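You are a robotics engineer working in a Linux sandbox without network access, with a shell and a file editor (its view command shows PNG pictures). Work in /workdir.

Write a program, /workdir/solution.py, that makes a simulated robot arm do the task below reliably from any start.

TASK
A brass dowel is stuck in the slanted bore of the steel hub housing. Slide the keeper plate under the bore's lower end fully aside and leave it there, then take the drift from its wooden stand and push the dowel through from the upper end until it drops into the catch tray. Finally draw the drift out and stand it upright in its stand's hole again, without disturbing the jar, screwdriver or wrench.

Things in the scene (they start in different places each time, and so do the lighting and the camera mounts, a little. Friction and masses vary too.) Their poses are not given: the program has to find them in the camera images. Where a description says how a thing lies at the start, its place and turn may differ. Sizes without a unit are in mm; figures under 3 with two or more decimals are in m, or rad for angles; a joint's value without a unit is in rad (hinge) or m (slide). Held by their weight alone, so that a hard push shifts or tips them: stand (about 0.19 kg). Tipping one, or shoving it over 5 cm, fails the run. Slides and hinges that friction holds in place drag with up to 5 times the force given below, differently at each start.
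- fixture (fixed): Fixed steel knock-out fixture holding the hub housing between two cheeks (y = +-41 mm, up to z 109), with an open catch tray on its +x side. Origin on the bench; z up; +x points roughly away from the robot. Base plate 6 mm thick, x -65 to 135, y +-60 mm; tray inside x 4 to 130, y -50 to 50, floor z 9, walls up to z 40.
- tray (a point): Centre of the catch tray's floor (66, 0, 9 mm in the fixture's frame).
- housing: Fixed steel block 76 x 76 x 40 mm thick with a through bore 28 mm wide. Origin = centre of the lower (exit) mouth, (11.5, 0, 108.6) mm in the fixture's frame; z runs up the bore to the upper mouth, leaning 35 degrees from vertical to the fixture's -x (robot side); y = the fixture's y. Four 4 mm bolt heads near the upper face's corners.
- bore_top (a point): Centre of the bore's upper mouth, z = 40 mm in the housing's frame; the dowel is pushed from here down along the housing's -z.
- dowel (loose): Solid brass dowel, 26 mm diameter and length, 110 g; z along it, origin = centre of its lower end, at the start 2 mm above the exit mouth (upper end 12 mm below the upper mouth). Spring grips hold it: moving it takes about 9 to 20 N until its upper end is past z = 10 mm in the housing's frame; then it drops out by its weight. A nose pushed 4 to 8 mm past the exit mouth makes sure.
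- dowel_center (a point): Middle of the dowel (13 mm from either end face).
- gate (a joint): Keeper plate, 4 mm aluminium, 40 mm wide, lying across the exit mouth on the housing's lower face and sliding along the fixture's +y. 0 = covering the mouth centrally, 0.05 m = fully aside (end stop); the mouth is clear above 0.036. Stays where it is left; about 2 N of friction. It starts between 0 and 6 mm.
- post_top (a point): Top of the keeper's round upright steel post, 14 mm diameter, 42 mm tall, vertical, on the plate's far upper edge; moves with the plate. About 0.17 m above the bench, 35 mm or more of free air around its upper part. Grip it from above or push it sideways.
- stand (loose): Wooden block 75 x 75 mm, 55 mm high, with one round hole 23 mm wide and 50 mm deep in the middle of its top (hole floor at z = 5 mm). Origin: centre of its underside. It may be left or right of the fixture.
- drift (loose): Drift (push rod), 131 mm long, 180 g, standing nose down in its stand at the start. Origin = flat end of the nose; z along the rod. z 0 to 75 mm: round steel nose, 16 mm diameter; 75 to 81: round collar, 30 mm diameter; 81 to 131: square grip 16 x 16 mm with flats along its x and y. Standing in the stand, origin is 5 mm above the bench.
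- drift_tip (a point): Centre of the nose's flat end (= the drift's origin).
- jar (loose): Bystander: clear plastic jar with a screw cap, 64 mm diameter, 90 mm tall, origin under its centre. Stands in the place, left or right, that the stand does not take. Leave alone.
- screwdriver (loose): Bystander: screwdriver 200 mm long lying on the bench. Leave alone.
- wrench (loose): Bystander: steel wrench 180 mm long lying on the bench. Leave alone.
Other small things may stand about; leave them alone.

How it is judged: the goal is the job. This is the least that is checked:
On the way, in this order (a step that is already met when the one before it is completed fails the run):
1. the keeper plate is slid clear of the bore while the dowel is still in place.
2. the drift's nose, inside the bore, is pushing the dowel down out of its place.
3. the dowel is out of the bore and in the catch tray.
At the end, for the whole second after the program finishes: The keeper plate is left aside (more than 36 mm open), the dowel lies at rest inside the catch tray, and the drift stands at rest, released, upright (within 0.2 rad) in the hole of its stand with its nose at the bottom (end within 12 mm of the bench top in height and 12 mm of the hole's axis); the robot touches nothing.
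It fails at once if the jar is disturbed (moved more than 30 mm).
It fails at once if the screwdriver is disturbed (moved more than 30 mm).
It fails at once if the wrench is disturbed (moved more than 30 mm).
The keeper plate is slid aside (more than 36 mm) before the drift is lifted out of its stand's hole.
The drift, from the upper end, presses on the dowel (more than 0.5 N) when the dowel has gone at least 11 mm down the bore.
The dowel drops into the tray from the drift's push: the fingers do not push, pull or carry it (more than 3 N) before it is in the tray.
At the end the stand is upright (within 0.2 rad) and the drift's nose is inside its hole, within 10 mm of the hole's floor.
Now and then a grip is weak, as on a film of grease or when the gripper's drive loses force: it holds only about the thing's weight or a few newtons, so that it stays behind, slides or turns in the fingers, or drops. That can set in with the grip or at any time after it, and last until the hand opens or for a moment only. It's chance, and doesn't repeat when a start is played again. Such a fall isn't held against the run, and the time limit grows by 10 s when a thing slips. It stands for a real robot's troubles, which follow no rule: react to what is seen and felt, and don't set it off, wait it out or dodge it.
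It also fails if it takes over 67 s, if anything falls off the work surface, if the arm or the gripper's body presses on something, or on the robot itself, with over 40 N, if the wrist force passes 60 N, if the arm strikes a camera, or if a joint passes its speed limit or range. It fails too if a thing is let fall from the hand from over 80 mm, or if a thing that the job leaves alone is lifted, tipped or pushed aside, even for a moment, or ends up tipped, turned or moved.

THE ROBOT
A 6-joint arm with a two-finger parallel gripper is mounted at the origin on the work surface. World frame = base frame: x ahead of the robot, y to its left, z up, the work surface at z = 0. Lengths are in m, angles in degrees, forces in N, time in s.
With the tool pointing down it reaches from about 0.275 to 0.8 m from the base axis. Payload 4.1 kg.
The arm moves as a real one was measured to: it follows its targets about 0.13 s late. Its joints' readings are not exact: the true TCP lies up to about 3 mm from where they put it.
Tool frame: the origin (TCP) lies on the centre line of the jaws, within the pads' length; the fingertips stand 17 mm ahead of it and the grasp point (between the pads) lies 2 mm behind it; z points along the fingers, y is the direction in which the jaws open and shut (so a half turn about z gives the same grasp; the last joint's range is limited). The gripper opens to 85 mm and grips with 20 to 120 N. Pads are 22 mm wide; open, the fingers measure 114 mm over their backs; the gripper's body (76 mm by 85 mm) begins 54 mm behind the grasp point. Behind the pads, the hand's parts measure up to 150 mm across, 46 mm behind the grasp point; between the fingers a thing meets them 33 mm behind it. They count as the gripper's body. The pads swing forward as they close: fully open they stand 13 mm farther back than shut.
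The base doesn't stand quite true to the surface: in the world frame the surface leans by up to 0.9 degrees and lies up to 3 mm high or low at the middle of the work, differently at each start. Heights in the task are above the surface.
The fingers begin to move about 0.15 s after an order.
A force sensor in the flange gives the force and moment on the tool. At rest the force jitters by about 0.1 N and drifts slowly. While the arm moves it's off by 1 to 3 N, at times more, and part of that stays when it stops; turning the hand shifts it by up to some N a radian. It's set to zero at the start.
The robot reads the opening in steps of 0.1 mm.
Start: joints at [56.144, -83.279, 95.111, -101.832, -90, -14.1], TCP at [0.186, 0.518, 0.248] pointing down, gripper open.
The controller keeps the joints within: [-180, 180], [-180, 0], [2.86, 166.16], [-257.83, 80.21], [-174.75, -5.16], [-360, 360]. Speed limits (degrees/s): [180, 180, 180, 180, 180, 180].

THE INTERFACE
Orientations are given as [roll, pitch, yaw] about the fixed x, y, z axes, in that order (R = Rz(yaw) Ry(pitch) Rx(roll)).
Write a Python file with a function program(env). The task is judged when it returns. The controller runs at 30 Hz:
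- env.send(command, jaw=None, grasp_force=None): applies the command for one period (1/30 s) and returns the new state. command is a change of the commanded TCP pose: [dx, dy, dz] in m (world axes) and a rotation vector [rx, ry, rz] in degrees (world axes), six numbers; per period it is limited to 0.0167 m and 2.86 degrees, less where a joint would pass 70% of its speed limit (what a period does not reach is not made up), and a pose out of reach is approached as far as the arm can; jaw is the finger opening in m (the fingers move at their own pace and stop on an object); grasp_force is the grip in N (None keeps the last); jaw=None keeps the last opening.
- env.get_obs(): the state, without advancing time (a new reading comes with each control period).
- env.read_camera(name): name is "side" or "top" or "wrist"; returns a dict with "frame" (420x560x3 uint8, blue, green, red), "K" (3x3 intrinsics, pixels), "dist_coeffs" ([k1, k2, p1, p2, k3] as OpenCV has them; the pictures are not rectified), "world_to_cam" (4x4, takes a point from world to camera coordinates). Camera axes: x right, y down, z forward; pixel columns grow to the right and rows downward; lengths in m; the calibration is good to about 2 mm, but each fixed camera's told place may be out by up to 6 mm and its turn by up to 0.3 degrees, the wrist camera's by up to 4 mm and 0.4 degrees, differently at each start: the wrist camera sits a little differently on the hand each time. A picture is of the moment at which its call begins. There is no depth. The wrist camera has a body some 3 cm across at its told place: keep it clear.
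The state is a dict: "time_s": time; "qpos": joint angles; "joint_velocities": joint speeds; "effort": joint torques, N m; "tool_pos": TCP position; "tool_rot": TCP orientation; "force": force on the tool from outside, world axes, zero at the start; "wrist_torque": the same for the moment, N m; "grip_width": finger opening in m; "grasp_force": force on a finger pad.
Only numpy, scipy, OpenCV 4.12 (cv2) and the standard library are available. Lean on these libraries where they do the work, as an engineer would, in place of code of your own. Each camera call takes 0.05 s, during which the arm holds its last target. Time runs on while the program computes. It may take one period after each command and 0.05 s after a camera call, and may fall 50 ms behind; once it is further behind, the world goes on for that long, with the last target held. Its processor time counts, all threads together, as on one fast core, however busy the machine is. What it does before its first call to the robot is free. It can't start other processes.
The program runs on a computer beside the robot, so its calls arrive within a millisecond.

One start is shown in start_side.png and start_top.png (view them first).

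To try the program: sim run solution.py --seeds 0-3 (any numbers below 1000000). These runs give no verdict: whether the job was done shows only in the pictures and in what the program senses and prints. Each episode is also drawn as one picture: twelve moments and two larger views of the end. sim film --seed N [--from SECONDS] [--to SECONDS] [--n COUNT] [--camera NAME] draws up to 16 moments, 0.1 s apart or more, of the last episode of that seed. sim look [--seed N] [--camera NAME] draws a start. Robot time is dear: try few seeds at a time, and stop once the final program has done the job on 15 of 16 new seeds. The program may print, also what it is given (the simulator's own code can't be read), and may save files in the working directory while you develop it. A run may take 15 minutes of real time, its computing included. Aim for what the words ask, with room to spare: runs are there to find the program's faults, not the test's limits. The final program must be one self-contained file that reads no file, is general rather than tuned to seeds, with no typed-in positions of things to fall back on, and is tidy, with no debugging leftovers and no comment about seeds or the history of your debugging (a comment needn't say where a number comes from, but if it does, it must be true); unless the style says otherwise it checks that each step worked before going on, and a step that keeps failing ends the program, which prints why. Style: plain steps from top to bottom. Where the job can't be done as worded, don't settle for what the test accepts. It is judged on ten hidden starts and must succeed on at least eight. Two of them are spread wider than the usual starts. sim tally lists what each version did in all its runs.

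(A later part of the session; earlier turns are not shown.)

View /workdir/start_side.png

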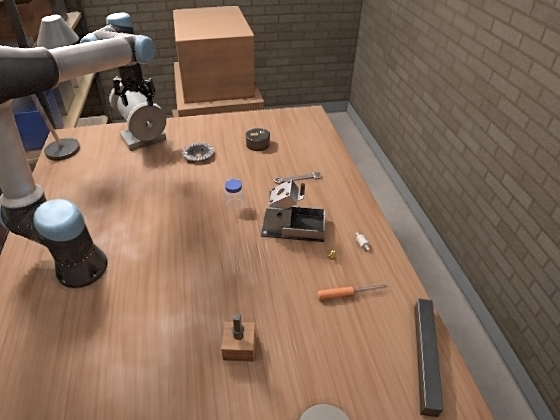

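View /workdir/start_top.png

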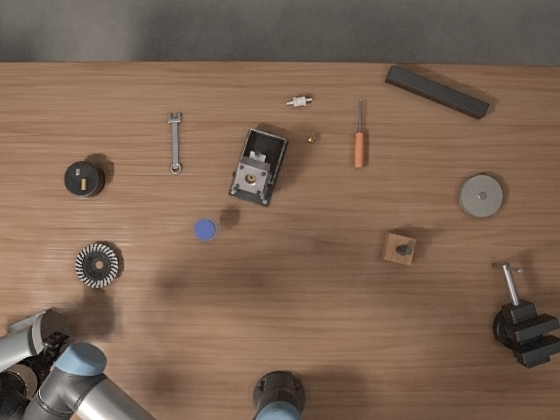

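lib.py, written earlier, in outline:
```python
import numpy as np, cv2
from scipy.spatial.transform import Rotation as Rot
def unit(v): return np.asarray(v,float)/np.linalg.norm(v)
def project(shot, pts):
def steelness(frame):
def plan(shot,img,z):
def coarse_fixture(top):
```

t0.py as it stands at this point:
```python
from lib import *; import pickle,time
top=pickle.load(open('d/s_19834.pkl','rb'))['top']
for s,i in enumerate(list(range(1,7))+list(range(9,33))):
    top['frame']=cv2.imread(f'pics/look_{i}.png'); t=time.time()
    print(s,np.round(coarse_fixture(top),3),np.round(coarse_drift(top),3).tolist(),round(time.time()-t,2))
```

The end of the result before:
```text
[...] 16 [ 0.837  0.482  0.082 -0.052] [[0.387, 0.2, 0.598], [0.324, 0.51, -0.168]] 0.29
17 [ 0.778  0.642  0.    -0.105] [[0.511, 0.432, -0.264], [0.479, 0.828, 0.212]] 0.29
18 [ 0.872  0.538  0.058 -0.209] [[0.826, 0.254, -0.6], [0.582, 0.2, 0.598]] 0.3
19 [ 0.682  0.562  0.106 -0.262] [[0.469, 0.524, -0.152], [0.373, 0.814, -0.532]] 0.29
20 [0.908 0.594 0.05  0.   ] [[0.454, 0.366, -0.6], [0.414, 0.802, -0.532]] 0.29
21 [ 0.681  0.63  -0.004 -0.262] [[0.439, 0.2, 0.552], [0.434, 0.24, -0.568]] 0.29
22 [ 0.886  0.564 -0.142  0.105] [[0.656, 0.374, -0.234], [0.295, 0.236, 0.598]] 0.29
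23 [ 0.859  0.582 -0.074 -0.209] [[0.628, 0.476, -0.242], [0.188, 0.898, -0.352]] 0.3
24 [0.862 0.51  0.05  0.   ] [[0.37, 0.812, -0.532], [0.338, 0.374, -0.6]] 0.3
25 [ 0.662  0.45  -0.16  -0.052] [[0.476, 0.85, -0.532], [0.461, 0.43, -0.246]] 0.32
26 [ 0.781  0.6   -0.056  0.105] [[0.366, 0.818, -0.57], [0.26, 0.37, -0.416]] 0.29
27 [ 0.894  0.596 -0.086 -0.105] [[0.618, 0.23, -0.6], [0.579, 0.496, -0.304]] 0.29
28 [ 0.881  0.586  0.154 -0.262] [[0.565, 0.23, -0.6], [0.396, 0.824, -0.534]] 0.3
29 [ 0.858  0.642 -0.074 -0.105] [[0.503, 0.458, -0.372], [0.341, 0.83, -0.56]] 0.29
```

```bash
cd /workdir; cat > t1.py <<'E'
from lib import *
R=[]
for i in [1,3,6,9,18,27]:
    f=cv2.imread(f'pics/look_{i}.png'); g=cv2.GaussianBlur(f.astype(np.float32),(0,0),.7)
    warm=(g[...,2]-g[...,0])/(g[...,2]+g[...,0]+1); w=np.median(warm[120:320,100:460]); print(w)
    R.append(np.clip(warm/w*170,0,255).astype(np.uint8))
cv2.imwrite('m.png',np.vstack([np.hstack(R[:3]),np.hstack(R[3:])]))
E
python3 t1.py
```

View /workdir/m.png

```text
0.22165304
0.2381483
0.22077143
0.22678694
0.22604951
0.1969943
```

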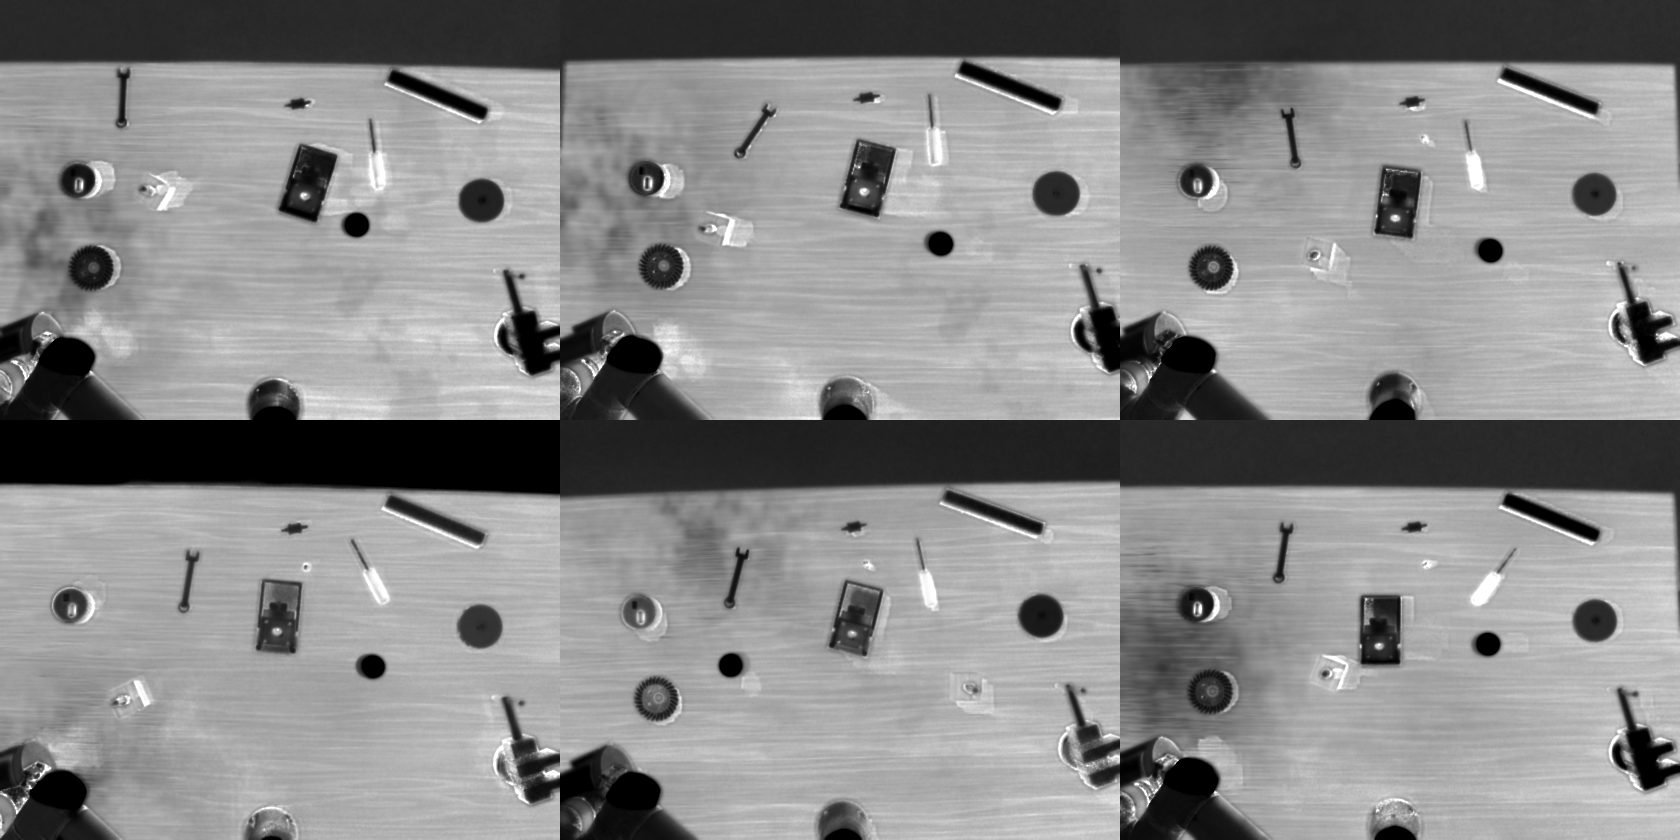

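```bash
cd /workdir; cat >> lib.py <<'E'
def coarse_drift(top):
    f=top['frame'].astype(np.float32)
    red=plan(top,f[...,2],0.085); warm=plan(top,f[...,2]-f[...,0],0.085)
    def ring(img):
        img=cv2.blur(img,(3,3))
        return np.array([np.roll(img,(round(14*np.cos(a)),round(14*np.sin(a))),(0,1)) for a in np.arange(12)*np.pi/6])
    around=np.sort(ring(red),0)[2]
    m=(1-cv2.GaussianBlur(red,(0,0),3)/(around+1))*np.clip(np.sort(ring(warm),0)[2]/np.median(warm)/0.6,0,1)
    r=np.hypot(*np.meshgrid(XS,YS,indexing='ij')); m[(r>0.82)|(r<0.27)]=0
    out=[]
    for k in range(2):
        _,v,_,(b,a)=cv2.minMaxLoc(m); out.append((v,XS[a],YS[b])); cv2.circle(m,(b,a),20,-1,-1)
    return out
E
sed -i 's/np.round(coarse_fixture(top),3),//' t0.py; python3 t0.py
```

```text
0 [[0.541, 0.594, 0.344], [0.478, 0.226, -0.59]] 0.1
1 [[0.553, 0.47, -0.292], [0.533, 0.222, -0.578]] 0.06
2 [[0.563, 0.49, 0.344], [0.327, 0.212, 0.462]] 0.06
3 [[0.589, 0.536, 0.202], [0.38, 0.212, 0.596]] 0.06
4 [[0.635, 0.212, -0.596], [0.571, 0.26, -0.596]] 0.05
5 [[0.614, 0.42, 0.214], [0.529, 0.278, -0.588]] 0.06
6 [[0.607, 0.35, 0.416], [0.485, 0.222, -0.6]] 0.06
7 [[0.517, 0.206, 0.586], [0.443, 0.432, -0.196]] 0.06
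8 [[0.697, 0.494, 0.33], [0.424, 0.246, -0.594]] 0.06
9 [[0.591, 0.52, 0.19], [0.492, 0.222, 0.598]] 0.06
10 [[0.561, 0.212, 0.574], [0.436, 0.41, -0.3]] 0.06
11 [[0.483, 0.422, -0.346], [0.391, 0.202, 0.498]] 0.06
12 [[0.502, 0.62, -0.348], [0.405, 0.234, -0.596]] 0.06
13 [[0.471, 0.266, -0.6], [0.437, 0.482, -0.346]] 0.06
14 [[0.564, 0.378, -0.356], [0.398, 0.222, 0.598]] 0.06
15 [[0.471, 0.396, -0.354], [0.467, 0.244, -0.6]] 0.06
16 [[0.511, 0.51, -0.17], [0.347, 0.81, -0.086]] 0.06
17 [[0.447, 0.434, -0.258], [0.304, 0.274, -0.594]] 0.06
18 [[0.564, 0.396, -0.366], [0.512, 0.286, -0.596]] 0.06
19 [[0.577, 0.252, -0.588], [0.501, 0.212, -0.59]] 0.06
20 [[0.59, 0.366, 0.304], [0.435, 0.262, -0.59]] 0.06
21 [[0.512, 0.454, 0.294], [0.298, 0.3, -0.588]] 0.05
22 [[0.5, 0.38, -0.23], [0.325, 0.206, 0.598]] 0.05
23 [[0.422, 0.476, -0.24], [0.353, 0.226, 0.586]] 0.06
24 [[0.604, 0.258, -0.588], [0.552, 0.43, 0.184]] 0.06
25 [[0.47, 0.284, -0.6], [0.438, 0.466, 0.176]] 0.06
26 [[0.538, 0.374, -0.408], [0.348, 0.21, 0.486]] 0.06
27 [[0.501, 0.498, -0.298], [0.245, 0.54, -0.306]] 0.06
28 [[0.543, 0.25, -0.594], [0.453, 0.574, -0.204]] 0.06
29 [[0.5, 0.46, -0.36], [0.43, 0.2, 0.598]] 0.06
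```

```bash
cd /workdir; cat > e1.py <<'E'
exec(open('lib.py').read())
import pickle
def down(yaw): return Rot.from_euler('xyz',[np.pi,0,yaw])
def program(env):
    np.set_printoptions(precision=4,suppress=True)
    top=env.read_camera('top'); side=env.read_camera('side')
    _,fx,fy,fyaw=coarse_fixture(top); _,dx,dy=coarse_drift(top)[0]
    print(fx,fy,fyaw,dx,dy)
    o=env.get_obs(); st={'p':o['tool_pos'].copy(),'R':Rot.from_euler('xyz',o['tool_rot'],degrees=True)}
    def T(o):
        M=np.eye(4); M[:3,:3]=Rot.from_euler('xyz',o['tool_rot'],degrees=True).as_matrix(); M[:3,3]=o['tool_pos']; return M
    w=env.read_camera('wrist'); X=np.linalg.inv(w['world_to_cam']@T(o)); print(X)
    def move(p,R,jaw=None):
        d=p-st['p']; r=(R*st['R'].inv()).as_rotvec(degrees=True)
        n=int(max(np.linalg.norm(d)/0.4*1.57,np.linalg.norm(r)/80*1.57,0.3)*30)+1
        s=np.diff(0.5-0.5*np.cos(np.pi*np.arange(n+1)/n))
        for k in s: o=env.send(np.r_[d*k,r*k],jaw=jaw)
        st['p']=p; st['R']=R
        e=[]
        for k in range(12):
            o=env.send(np.zeros(6)); e.append(np.linalg.norm(o['tool_pos']-p)*1000)
        print(round(o['time_s'],2),np.round(e,2),o['force'],o['qpos'].round(),o['grip_width'])
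    shots=[]
    def view(pt,R,dist,jaw=None):
        cam=pt-dist*R.apply(X[:3,2]); p=cam-R.apply(X[:3,3]); print('p',p); move(p,R,jaw)
        o=env.get_obs(); c=env.read_camera('wrist'); c['obs']=o; shots.append(c)
    F=Rot.from_euler('z',fyaw); c=np.array([fx,fy,0])+F.apply([0.015,0,0.14])
    move(st['p']+[0,0,.06],st['R'])
    D=np.array([dx,dy,0.1])
    view(D,down(fyaw+np.pi/2),0.25)
    view(D,down(fyaw+np.pi),0.25)
    view(c,down(fyaw+np.pi),0.25)
    view(c,down(fyaw+np.pi/2),0.25,0.0)
    view(c,F*Rot.from_euler('y',-35,degrees=True)*down(np.pi/2),0.27,0.016)
    view(c,down(fyaw),0.25,0.04)
    pickle.dump(dict(top=top,side=side,shots=shots,co=(fx,fy,fyaw,dx,dy)),open('d/e1_%d.pkl'%int(fx*1000),'wb'))
    I=[s['frame'] for s in shots]
    cv2.imwrite('m.png',np.vstack([np.hstack(I[:3]),np.hstack(I[3:])]))
E
sed -i 's/m\[(r>0.82)|(r<0.27)\]=0/m[(r>0.82)|(r<0.27)]=0; m[:15]=m[-15:]=0; m[:,:15]=m[:,-15:]=0/' lib.py
sim run e1.py --seeds 0
```

View /workdir/m.png

```text
seed 0: ran (14.91 s, 0.33 s of it while the program computed)
  peaks (forces smoothed over 0.04 s; joint_speed as a share of its limit): {'wrist_N': 1.86, 'joint_speed': 0.62}
  printed:
    0.5900000000000003 -0.07399999999999951 -0.3141592653589793 0.5940000000000003 0.34400000000000086
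    [[ 0.0004 -0.9465 -0.3226  0.0834]
     [ 1.      0.0006 -0.0007 -0.0165]
     [ 0.0008 -0.3226  0.9465 -0.1253]
     [ 0.      0.      0.      1.    ]]
    1.21 [11.18  6.67  3.81  2.15  1.22  0.69  0.4   0.23  0.14  0.08  0.05  0.03] [ 0.209   0.2592 -0.8772] [ 56. -84.  87. -93. -90. -14.] 0.085396
    p [0.609  0.3362 0.2114]
    3.48 [3.7  2.19 1.26 0.7  0.39 0.23 0.14 0.08 0.05 0.02 0.03 0.01] [-0.9577  0.2071  0.2779] [  18.  -62.   73. -101.  -90.  -54.] 0.085396
    p [0.6018 0.359  0.2114]
    5.69 [0.21 0.12 0.07 0.05 0.03 0.01 0.01 0.01 0.01 0.01 0.01 0.  ] [-7.1193 -5.3661 -0.3596] [  20.  -62.   72. -100.  -90. -142.] 0.085396
    p [ 0.6121 -0.0636  0.2514]
    7.84 [4.01 2.39 1.37 0.77 0.42 0.23 0.12 0.06 0.04 0.01 0.02 0.01] [-6.3424 -3.5872 -0.5858] [ -19.  -74.   84.  -99.  -90. -181.] 0.085396
    p [ 0.6193 -0.0864  0.2514]
    10.06 [0.21 0.12 0.07 0.04 0.01 0.01 0.01 0.01 0.01 0.01 0.01 0.01] [-0.0349  0.4031  0.3589] [-20. -73.  82. -99. -90. -92.] 0.0
    p [ 0.5473 -0.0563  0.2563]
    11.21 [4.4  2.61 1.49 0.83 0.46 0.27 0.17 0.09 0.05 0.03 0.02 0.01] [ 0.2161 -0.168  -1.6078] [ -21.  -96.  123. -152.  -88.  -92.] 0.015983999999999998
    p [ 0.5965 -0.0936  0.2514]
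    13.56 [0.39 0.22 0.12 0.08 0.06 0.05 0.03 0.04 0.02 0.01 0.02 0.01] [ 2.9696 -6.6471 -0.1065] [ -22.  -76.   86. -100.  -90.   -4.] 0.039959999999999996
seed 0 drawn, picture: /workdir/pics/film_2_0.png
1 run
```

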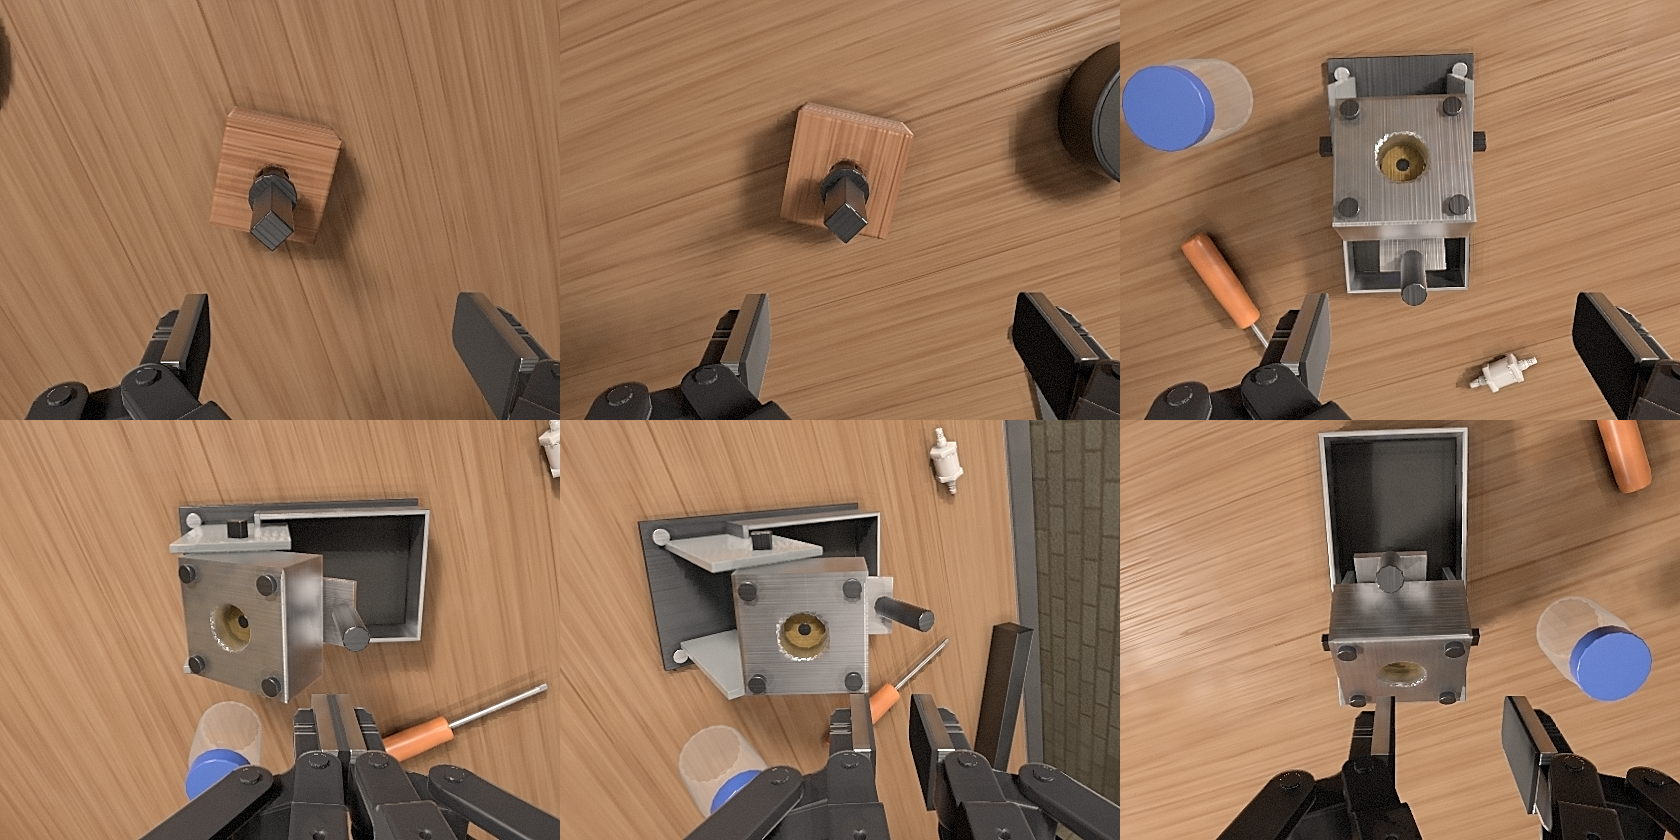

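```bash
cd /workdir; cat > vis.py <<'E'
import cv2
import numpy as np
from scipy.ndimage import map_coordinates
from scipy.optimize import least_squares
from scipy.spatial.transform import Rotation

MM = 0.001
def pose(pos=(0, 0, 0), rotvec=(0, 0, 0)):
    T = np.eye(4)
    T[:3, :3] = Rotation.from_rotvec(rotvec).as_matrix()
    T[:3, 3] = pos
    return T
def apply(T, pts):
    return np.asarray(pts, float) @ T[:3, :3].T + T[:3, 3]
inv = np.linalg.inv
def pixels(shot, c):
    xy = c[..., :2] / c[..., 2:]
    r2 = (xy ** 2).sum(-1, keepdims=True)
    k, K = shot["dist_coeffs"], shot["K"]
    return xy * (1 + k[0] * r2 + k[1] * r2 ** 2) * [K[0, 0], K[1, 1]] + K[:2, 2]

HOUSING = pose((0.0115, 0, 0.1086), (0, np.radians(-35), 0))
class Model:
    """Edges of a thing and the solids that can hide them; sizes in mm."""
    def __init__(self):
        self.points, self.tangents, self.solids, self.rods = [], [], [], []
    def line(self, a, b, frame=np.eye(4), step=3):
        a, b = apply(frame, np.array([a, b]) * MM)
        n = int(np.linalg.norm(b - a) / (step * MM)) + 1
        self.points.append(np.linspace(a, b, n + 2)[1:-1])
        self.tangents.append(np.tile((b - a) / np.linalg.norm(b - a), (n, 1)))
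    def rectangle(self, xs, ys, z, frame=np.eye(4), step=3):
        for x in xs: self.line((x, ys[0], z), (x, ys[1], z), frame, step)
        for y in ys: self.line((xs[0], y, z), (xs[1], y, z), frame, step)
    def circle(self, centre, radius, frame=np.eye(4), n=24):
        a = np.arange(n) * 2 * np.pi / n
        self.points.append(apply(frame, (centre + radius * np.c_[np.cos(a), np.sin(a), 0 * a]) * MM))
        self.tangents.append(np.c_[-np.sin(a), np.cos(a), 0 * a] @ frame[:3, :3].T)
    def solid(self, centre, radius, zs, frame=np.eye(4), sides=4):
        a = np.arange(sides) * 2 * np.pi / sides
        normals = np.r_[np.c_[np.cos(a), np.sin(a), 0 * a], [[0, 0, -1], [0, 0, 1]]]
        offsets = (np.r_[radius + normals[:-2, :2] @ centre, -zs[0], zs[1]] - 0.3) * MM
        normals = normals @ frame[:3, :3].T
        self.solids.append((normals, offsets + normals @ frame[:3, 3]))
    def rod(self, centre, radius, zs):
        self.rods.append((np.array(centre,float), radius, zs))
        self.solid(centre, radius, zs, sides=24)
    def visible(self, eye):
        flanks = Model()
        for c, r, zs in self.rods:
            d = eye[:2] / MM - c
            spread = np.arccos(min(1, r / np.linalg.norm(d)))
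            for a in np.arctan2(d[1], d[0]) + np.array([-spread, spread]):
                x, y = c + r * np.array([np.cos(a), np.sin(a)])
                flanks.line((x, y, zs[0]), (x, y, zs[1]))
        P, T = np.vstack(self.points + flanks.points), np.vstack(self.tangents + flanks.tangents)
        seen = np.ones(len(P), bool)
        for normals, offsets in self.solids:
            rate = (eye - P) @ normals.T + 1e-12
            t = (offsets - P @ normals.T) / rate
            seen &= np.where(rate < 0, t, 0).max(1) >= np.where(rate > 0, t, 1).min(1)
        return P[seen], T[seen]

BOLT=(29,6,44); POST_X=60; POST_Z=170
def fixture_model():
    m = Model()
    m.rectangle((-38, 38), (-38, 38), 40, HOUSING)
    m.line((38,-38,0),(38,38,0),HOUSING)
    for y in (-38,38): m.line((38,y,0),(38,y,40),HOUSING)
    m.circle((0, 0, 40), 14, HOUSING, 48)
    for x in (-1,1):
        for y in (-1,1):
            m.circle((x*BOLT[0], y*BOLT[0], BOLT[2]), BOLT[1], HOUSING, 12)
    m.rectangle((-65,135),(-60,60),6,step=6)
    m.solid((0,0),38,(0,40),HOUSING)
    m.solid((0,0),44,(0,109))
    m.solid((80,0),53,(0,40))
    return m
def post_model():
    m=Model(); m.circle((0,0,0),7); m.rod((0,0),7,(-36,0)); return m
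def drift_model():
    m = Model()
    m.rectangle((-8, 8), (-8, 8), 131, step=1.2)
    for x in (-8,8):
        for y in (-8,8): m.line((x,y,81),(x,y,131))
    m.solid((0,0),8,(81,131))
    m.circle((0,0,81),15,n=48); m.rod((0,0),15,(75,81))
    return m
def stand_model():
    m=Model(); m.rectangle((-37.5,37.5),(-37.5,37.5),55); m.circle((0,0,55),11.5,n=48); return m

def prepare(shot):
    img = np.sqrt(cv2.GaussianBlur(shot["frame"][..., 2].astype(np.float32), (0, 0), 0.9))
    shot["grad"] = np.dstack([cv2.Sobel(img, -1, 1, 0), cv2.Sobel(img, -1, 0, 1)]) / 8
    shot["grad"][285:] = 0
    return shot
def contrast(shot, uv, normal):
    g = cv2.remap(shot["grad"], uv.astype(np.float32), None, cv2.INTER_LINEAR)
    return np.abs((g * normal).sum(-1))
def edges_in(shot, model, to_cam):
    P, T = model.visible(inv(to_cam)[:3, 3])
    uv = pixels(shot, apply(to_cam, P))
    t = pixels(shot, apply(to_cam, P + T * MM)) - uv
    return P, uv, t[:, ::-1] * [1, -1] / (np.linalg.norm(t, axis=1, keepdims=True)+1e-9)
def to_camera(shot, mount):
    return mount @ shot["world_to_cam"]
def search(shot, model, mount, guess, shifts, turns):
    """shifts: N x 3 world offsets"""
    W = to_camera(shot, mount); best=(-1,None)
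    for turn in turns:
        T = guess @ pose(rotvec=(0, 0, turn))
        P, _, normal = edges_in(shot, model, W @ T)
        uv = pixels(shot, apply(W @ T, P)[None] + (shifts @ W[:3, :3].T)[:, None])
        score = np.tanh(contrast(shot, uv, normal) / 0.4).mean(1)
        if score.max() > best[0]: best = (score.max(), pose(shifts[score.argmax()]) @ T)
    return best[1]
def grid(reach, step):
    g=np.arange(-reach,reach+step/2,step)*MM
    return np.array([(x,y,0) for x in g for y in g])
def fit(shots, model, mount, guess, sigma, mount_sigma=np.zeros(6), reaches=(6, 4, 2.5, 2)):
    scale = np.r_[sigma, mount_sigma] * np.tile(np.repeat([MM, np.pi / 180], 3), 2)
    free = np.flatnonzero(scale)
    def unpack(x):
        v = np.zeros(12); v[free] = x * scale[free]
        return guess @ pose(v[:3], v[3:6]), pose(v[6:9], v[9:]) @ mount
    x = np.zeros(len(free))
    for reach in reaches:
        T, M = unpack(x); matches = []; total=0
        steps = np.arange(-reach, reach + 0.1, 0.25)
        for shot in shots:
            P, uv, normal = edges_in(shot, model, to_camera(shot, M) @ T)
            c = contrast(shot, uv[:, None] + steps[:, None] * normal[:, None], normal[:, None])
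            k = (c * np.exp(-0.3 * (steps / reach) ** 2)).argmax(1)
            ok = (k > 0) & (k < len(steps) - 1) & (c.max(1) > 0.12)
            total+=len(P)
            matches.append((shot, P[ok], (uv + steps[k, None] * normal)[ok], normal[ok]))
        def residuals(x):
            T, M = unpack(x)
            return np.concatenate([((pixels(s, apply(to_camera(s, M) @ T, P)) - uv) * n).sum(1) for s, P, uv, n in matches]+[x])
        result = least_squares(residuals, x, loss="soft_l1", f_scale=0.5, max_nfev=8)
        x = result.x
    return *unpack(x), np.sum(abs(result.fun[:-len(x)]) < 1) / total
E
cat > dbg.py <<'E'
from vis import *
import pickle,time
np.set_printoptions(precision=4,suppress=True,linewidth=150)
def draw(shot,items,M,box=(140,40,420,320),z=3):
    x0,y0,x1,y1=box
    im=cv2.resize(shot['frame'][y0:y1,x0:x1],None,fx=z,fy=z,interpolation=cv2.INTER_CUBIC)
    for m,T in items:
        _,uv,_=edges_in(shot,m,to_camera(shot,M)@T)
        for u,v in uv: cv2.circle(im,(int((u-x0+.5)*z),int((v-y0+.5)*z)),1,(0,255,0),-1)
    return im
def show(T): return np.r_[T[:3,3]*1000,Rotation.from_matrix(T[:3,:3]).as_euler('xyz',degrees=True)].round(2)
E
cat > t2.py <<'E'
from dbg import *
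d=pickle.load(open('d/e1_590.pkl','rb')); S=[prepare(s) for s in d['shots']]; fx,fy,fyaw,dx,dy=d['co']
m=fixture_model(); t=time.time()
G=search(S[3],m,np.eye(4),pose((fx,fy,0),(0,0,fyaw)),grid(20,1.5),np.radians(np.arange(-6,7,2))); print(show(G),time.time()-t)
for idx in ([3],[2,3],[3,5],[2,3,4,5]):
    t=time.time()
    F,M,q=fit([S[i] for i in idx],m,np.eye(4),G,[10,10,4,.5,.5,3],[2.5,2.5,2.5,.25,.25,.25],(10,6,4,2.5,2)); print(idx,show(F),show(M),q,time.time()-t)
I=[draw(S[i],[(m,F),(post_model(),F@pose((.06,.003,.17)))],M,(160,20,440,300)) for i in (2,3,4,5)]
cv2.imwrite('m.png',np.vstack([np.hstack(I[:2]),np.hstack(I[2:])]))
E
python3 t2.py
```

View /workdir/m.png

```text
[586.5 -76.    0.    0.    0.  -16. ] 0.11377692222595215
[3] [585.81 -74.14   1.55   0.26   0.83 -15.94] [-0.07  0.07 -0.52  0.04 -0.08 -0.02] 0.7925170068027211 0.03170371055603027
[2, 3] [586.68 -71.44   1.3    0.46   0.45 -15.89] [ 2.07  1.36 -0.14 -0.18 -0.36 -0.06] 0.7570247933884298 0.047882080078125
[3, 5] [585.66 -70.25   0.79   0.76   0.99 -15.97] [ 0.59  0.56 -0.13 -0.42 -0.02 -0.01] 0.7764505119453925 0.046120405197143555
[2, 3, 4, 5] [586.32 -70.95   0.8    0.57   0.66 -15.99] [ 1.74  0.66 -0.83 -0.38 -0.29 -0.1 ] 0.7751277683134583 0.0861208438873291
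```

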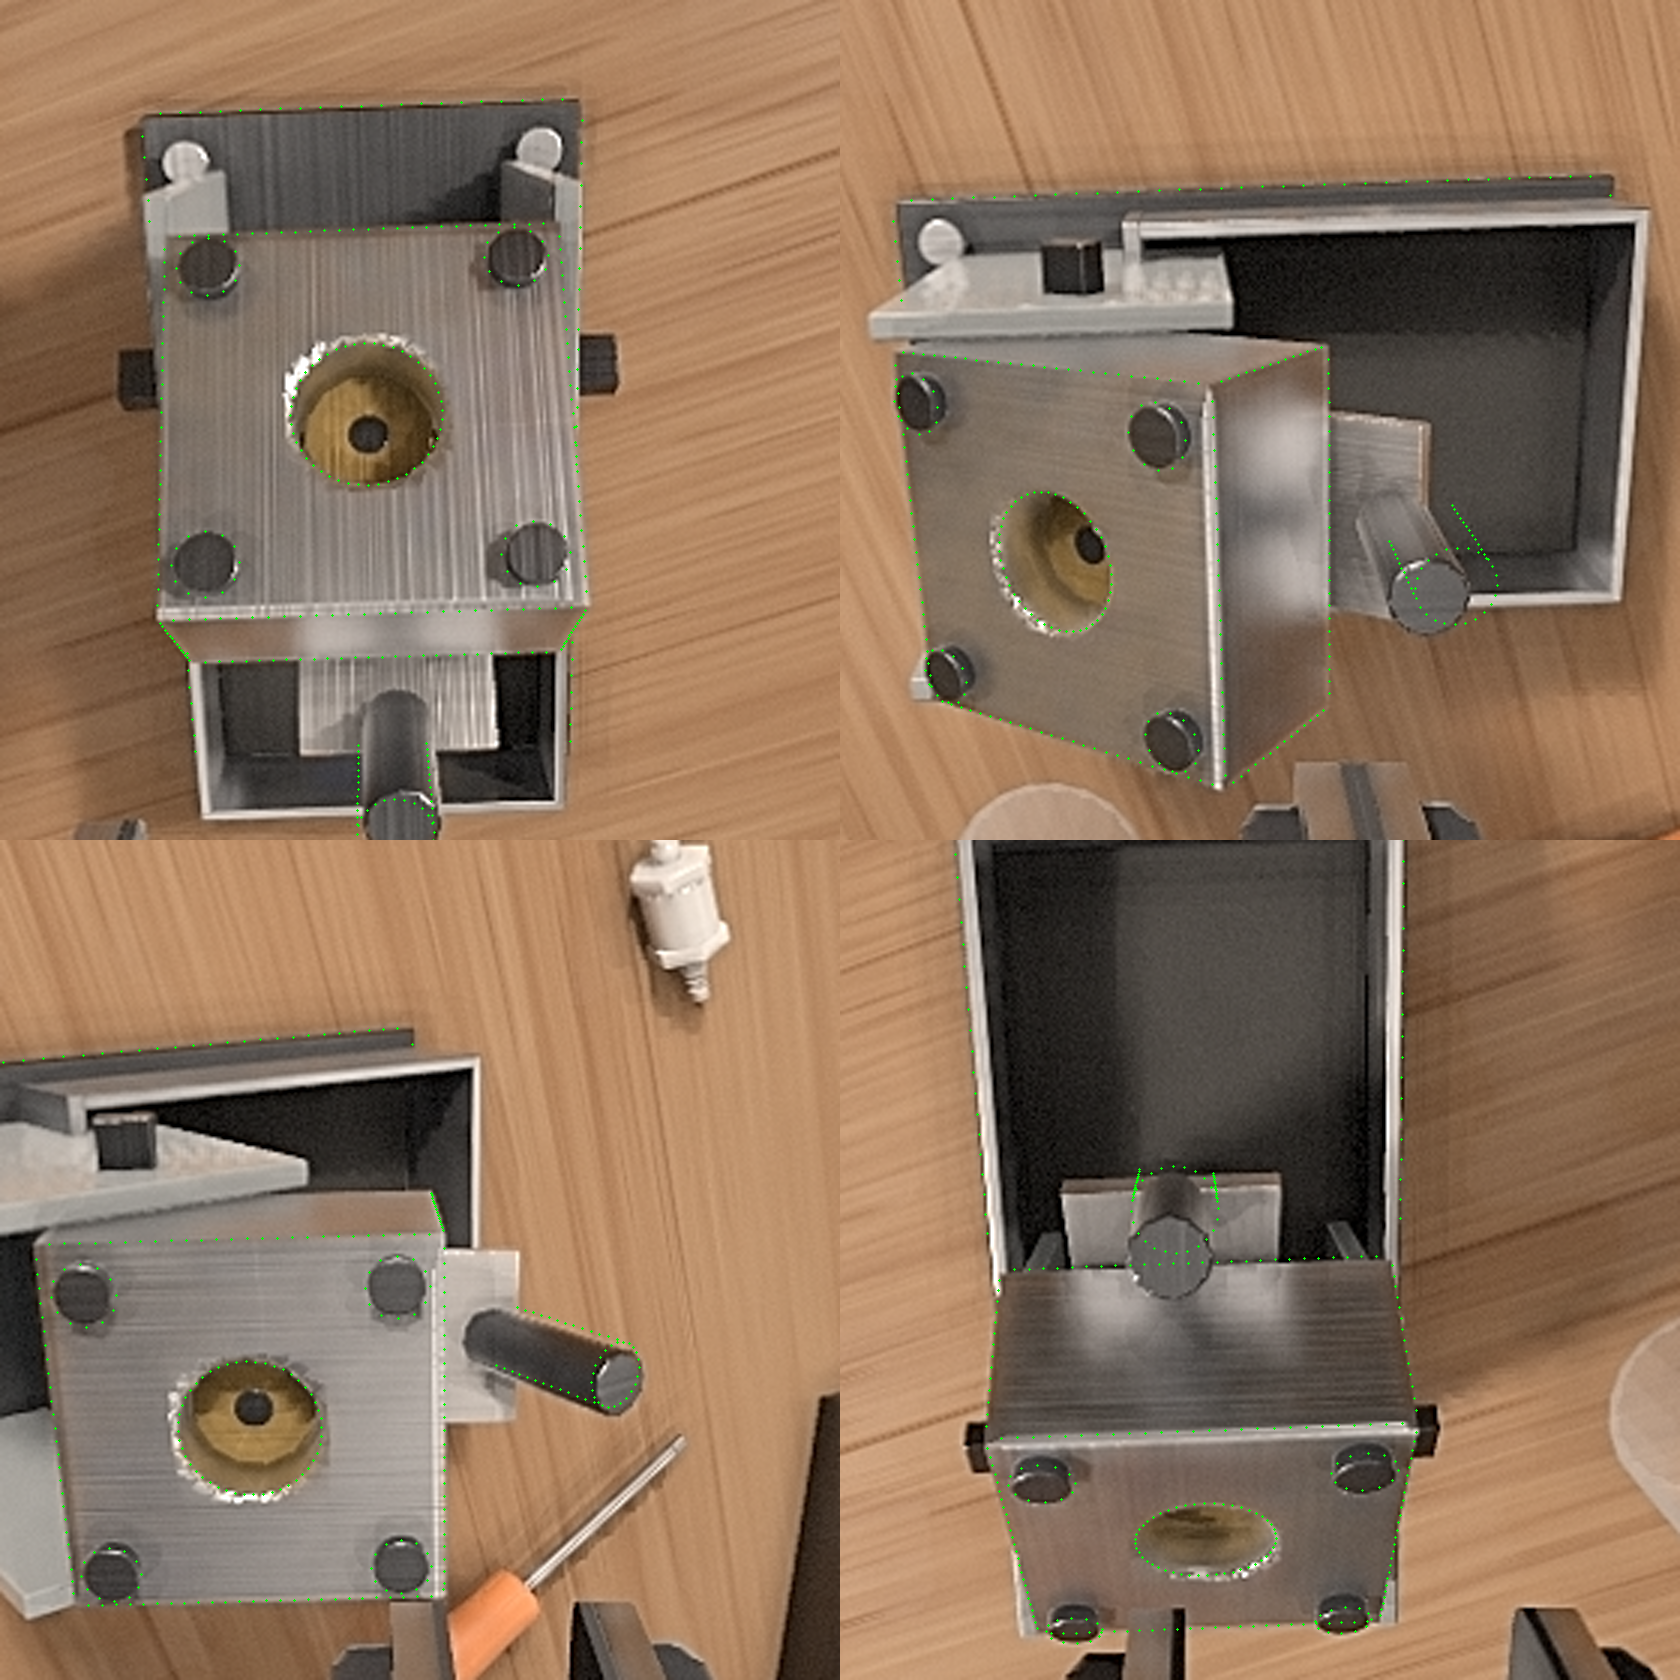

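```bash
cd /workdir; sed -i 's/BOLT=(29,6,44)/BOLT=(29,5.5,44)/' vis.py; cat > t3.py <<'E'
from dbg import *
d=pickle.load(open('d/e1_590.pkl','rb')); S=[prepare(s) for s in d['shots']]; fx,fy,fyaw,dx,dy=d['co']
m=fixture_model(); t=time.time()
G=search(S[3],m,np.eye(4),pose((fx,fy,0),(0,0,fyaw)),grid(20,1.5),np.radians(np.arange(-6,7,2)))
for idx in ([2,3,4,5],[3,5],[2,3]):
    F,M,q=fit([S[i] for i in idx],m,np.eye(4),G,[10,10,4,.5,.5,3],[2,2,2,.2,.2,.2],(10,6,4,2.5,2)); print(idx,show(F),show(M),q)
    P,_,q=fit([S[i] for i in idx],post_model(),M,F@pose((.055,.003,.171)),[5,5,3,0,0,0]); print(show(inv(F)@P),q)
dm=drift_model(); t=time.time()
D=search(S[0],dm,M,pose((dx,dy,.005)),grid(20,1.5),np.radians(np.arange(-45,45,7.5)));print(show(D),time.time()-t)
for idx in ([0],[1],[0,1]):
    D1,_,q=fit([S[i] for i in idx],dm,M,D,[10,10,4,.3,.3,10],reaches=(8,5,3,2));print(show(D1),q)
sm=stand_model()
B=search(S[0],sm,M,D1@pose((0,0,-.005)),grid(4,1),np.radians(np.arange(-45,45,2)));print(show(B))
for idx in ([0],[1],[0,1]):
    B1,_,q=fit([S[i] for i in idx],sm,M,B,[10,10,2,.3,.3,10]);print(show(B1),q)
I=[draw(S[i],[(dm,D1),(sm,B1)],M,(180,80,380,280),4) for i in (0,1)]
cv2.imwrite('m.png',np.hstack(I))
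E
python3 t3.py
```

View /workdir/m.png

```text
[2, 3, 4, 5] [586.44 -71.     0.86   0.57   0.58 -16.03] [ 1.72  0.78 -1.01 -0.36 -0.28 -0.14] 0.8083475298126065
[ 54.32   3.98 176.3   -0.     0.     0.  ] 0.63
[3, 5] [585.8  -70.34   1.     0.76   0.91 -15.99] [ 0.57  0.57 -0.07 -0.4  -0.02 -0.01] 0.8037542662116041
[ 54.32   4.17 177.4   -0.     0.     0.  ] 0.64
[2, 3] [586.75 -71.49   1.84   0.45   0.38 -15.89] [ 1.89  1.18 -0.1  -0.19 -0.3  -0.05] 0.7933884297520661
[ 54.58   3.93 176.07  -0.     0.    -0.  ] 0.58
[587.5 343.5   5.    0.    0.   30. ] 0.08926773071289062
[589.13 347.93   8.26   0.86  -0.61  30.5 ] 0.8707482993197279
[599.56 352.22   4.09  -0.29  -6.72  42.38] 0.5629139072847682
[589.34 347.88  10.58   0.46  -0.29  30.31] 0.7142857142857143
[590.34 349.93   5.58   0.26  -0.48  59.32]
[590.21 349.98   6.3    0.33   0.35  59.53] 0.625
[588.89 348.11   5.75   0.34  -0.45  59.9 ] 0.5921052631578947
[589.14 347.99   5.24   0.26  -0.42  59.85] 0.6052631578947368
```

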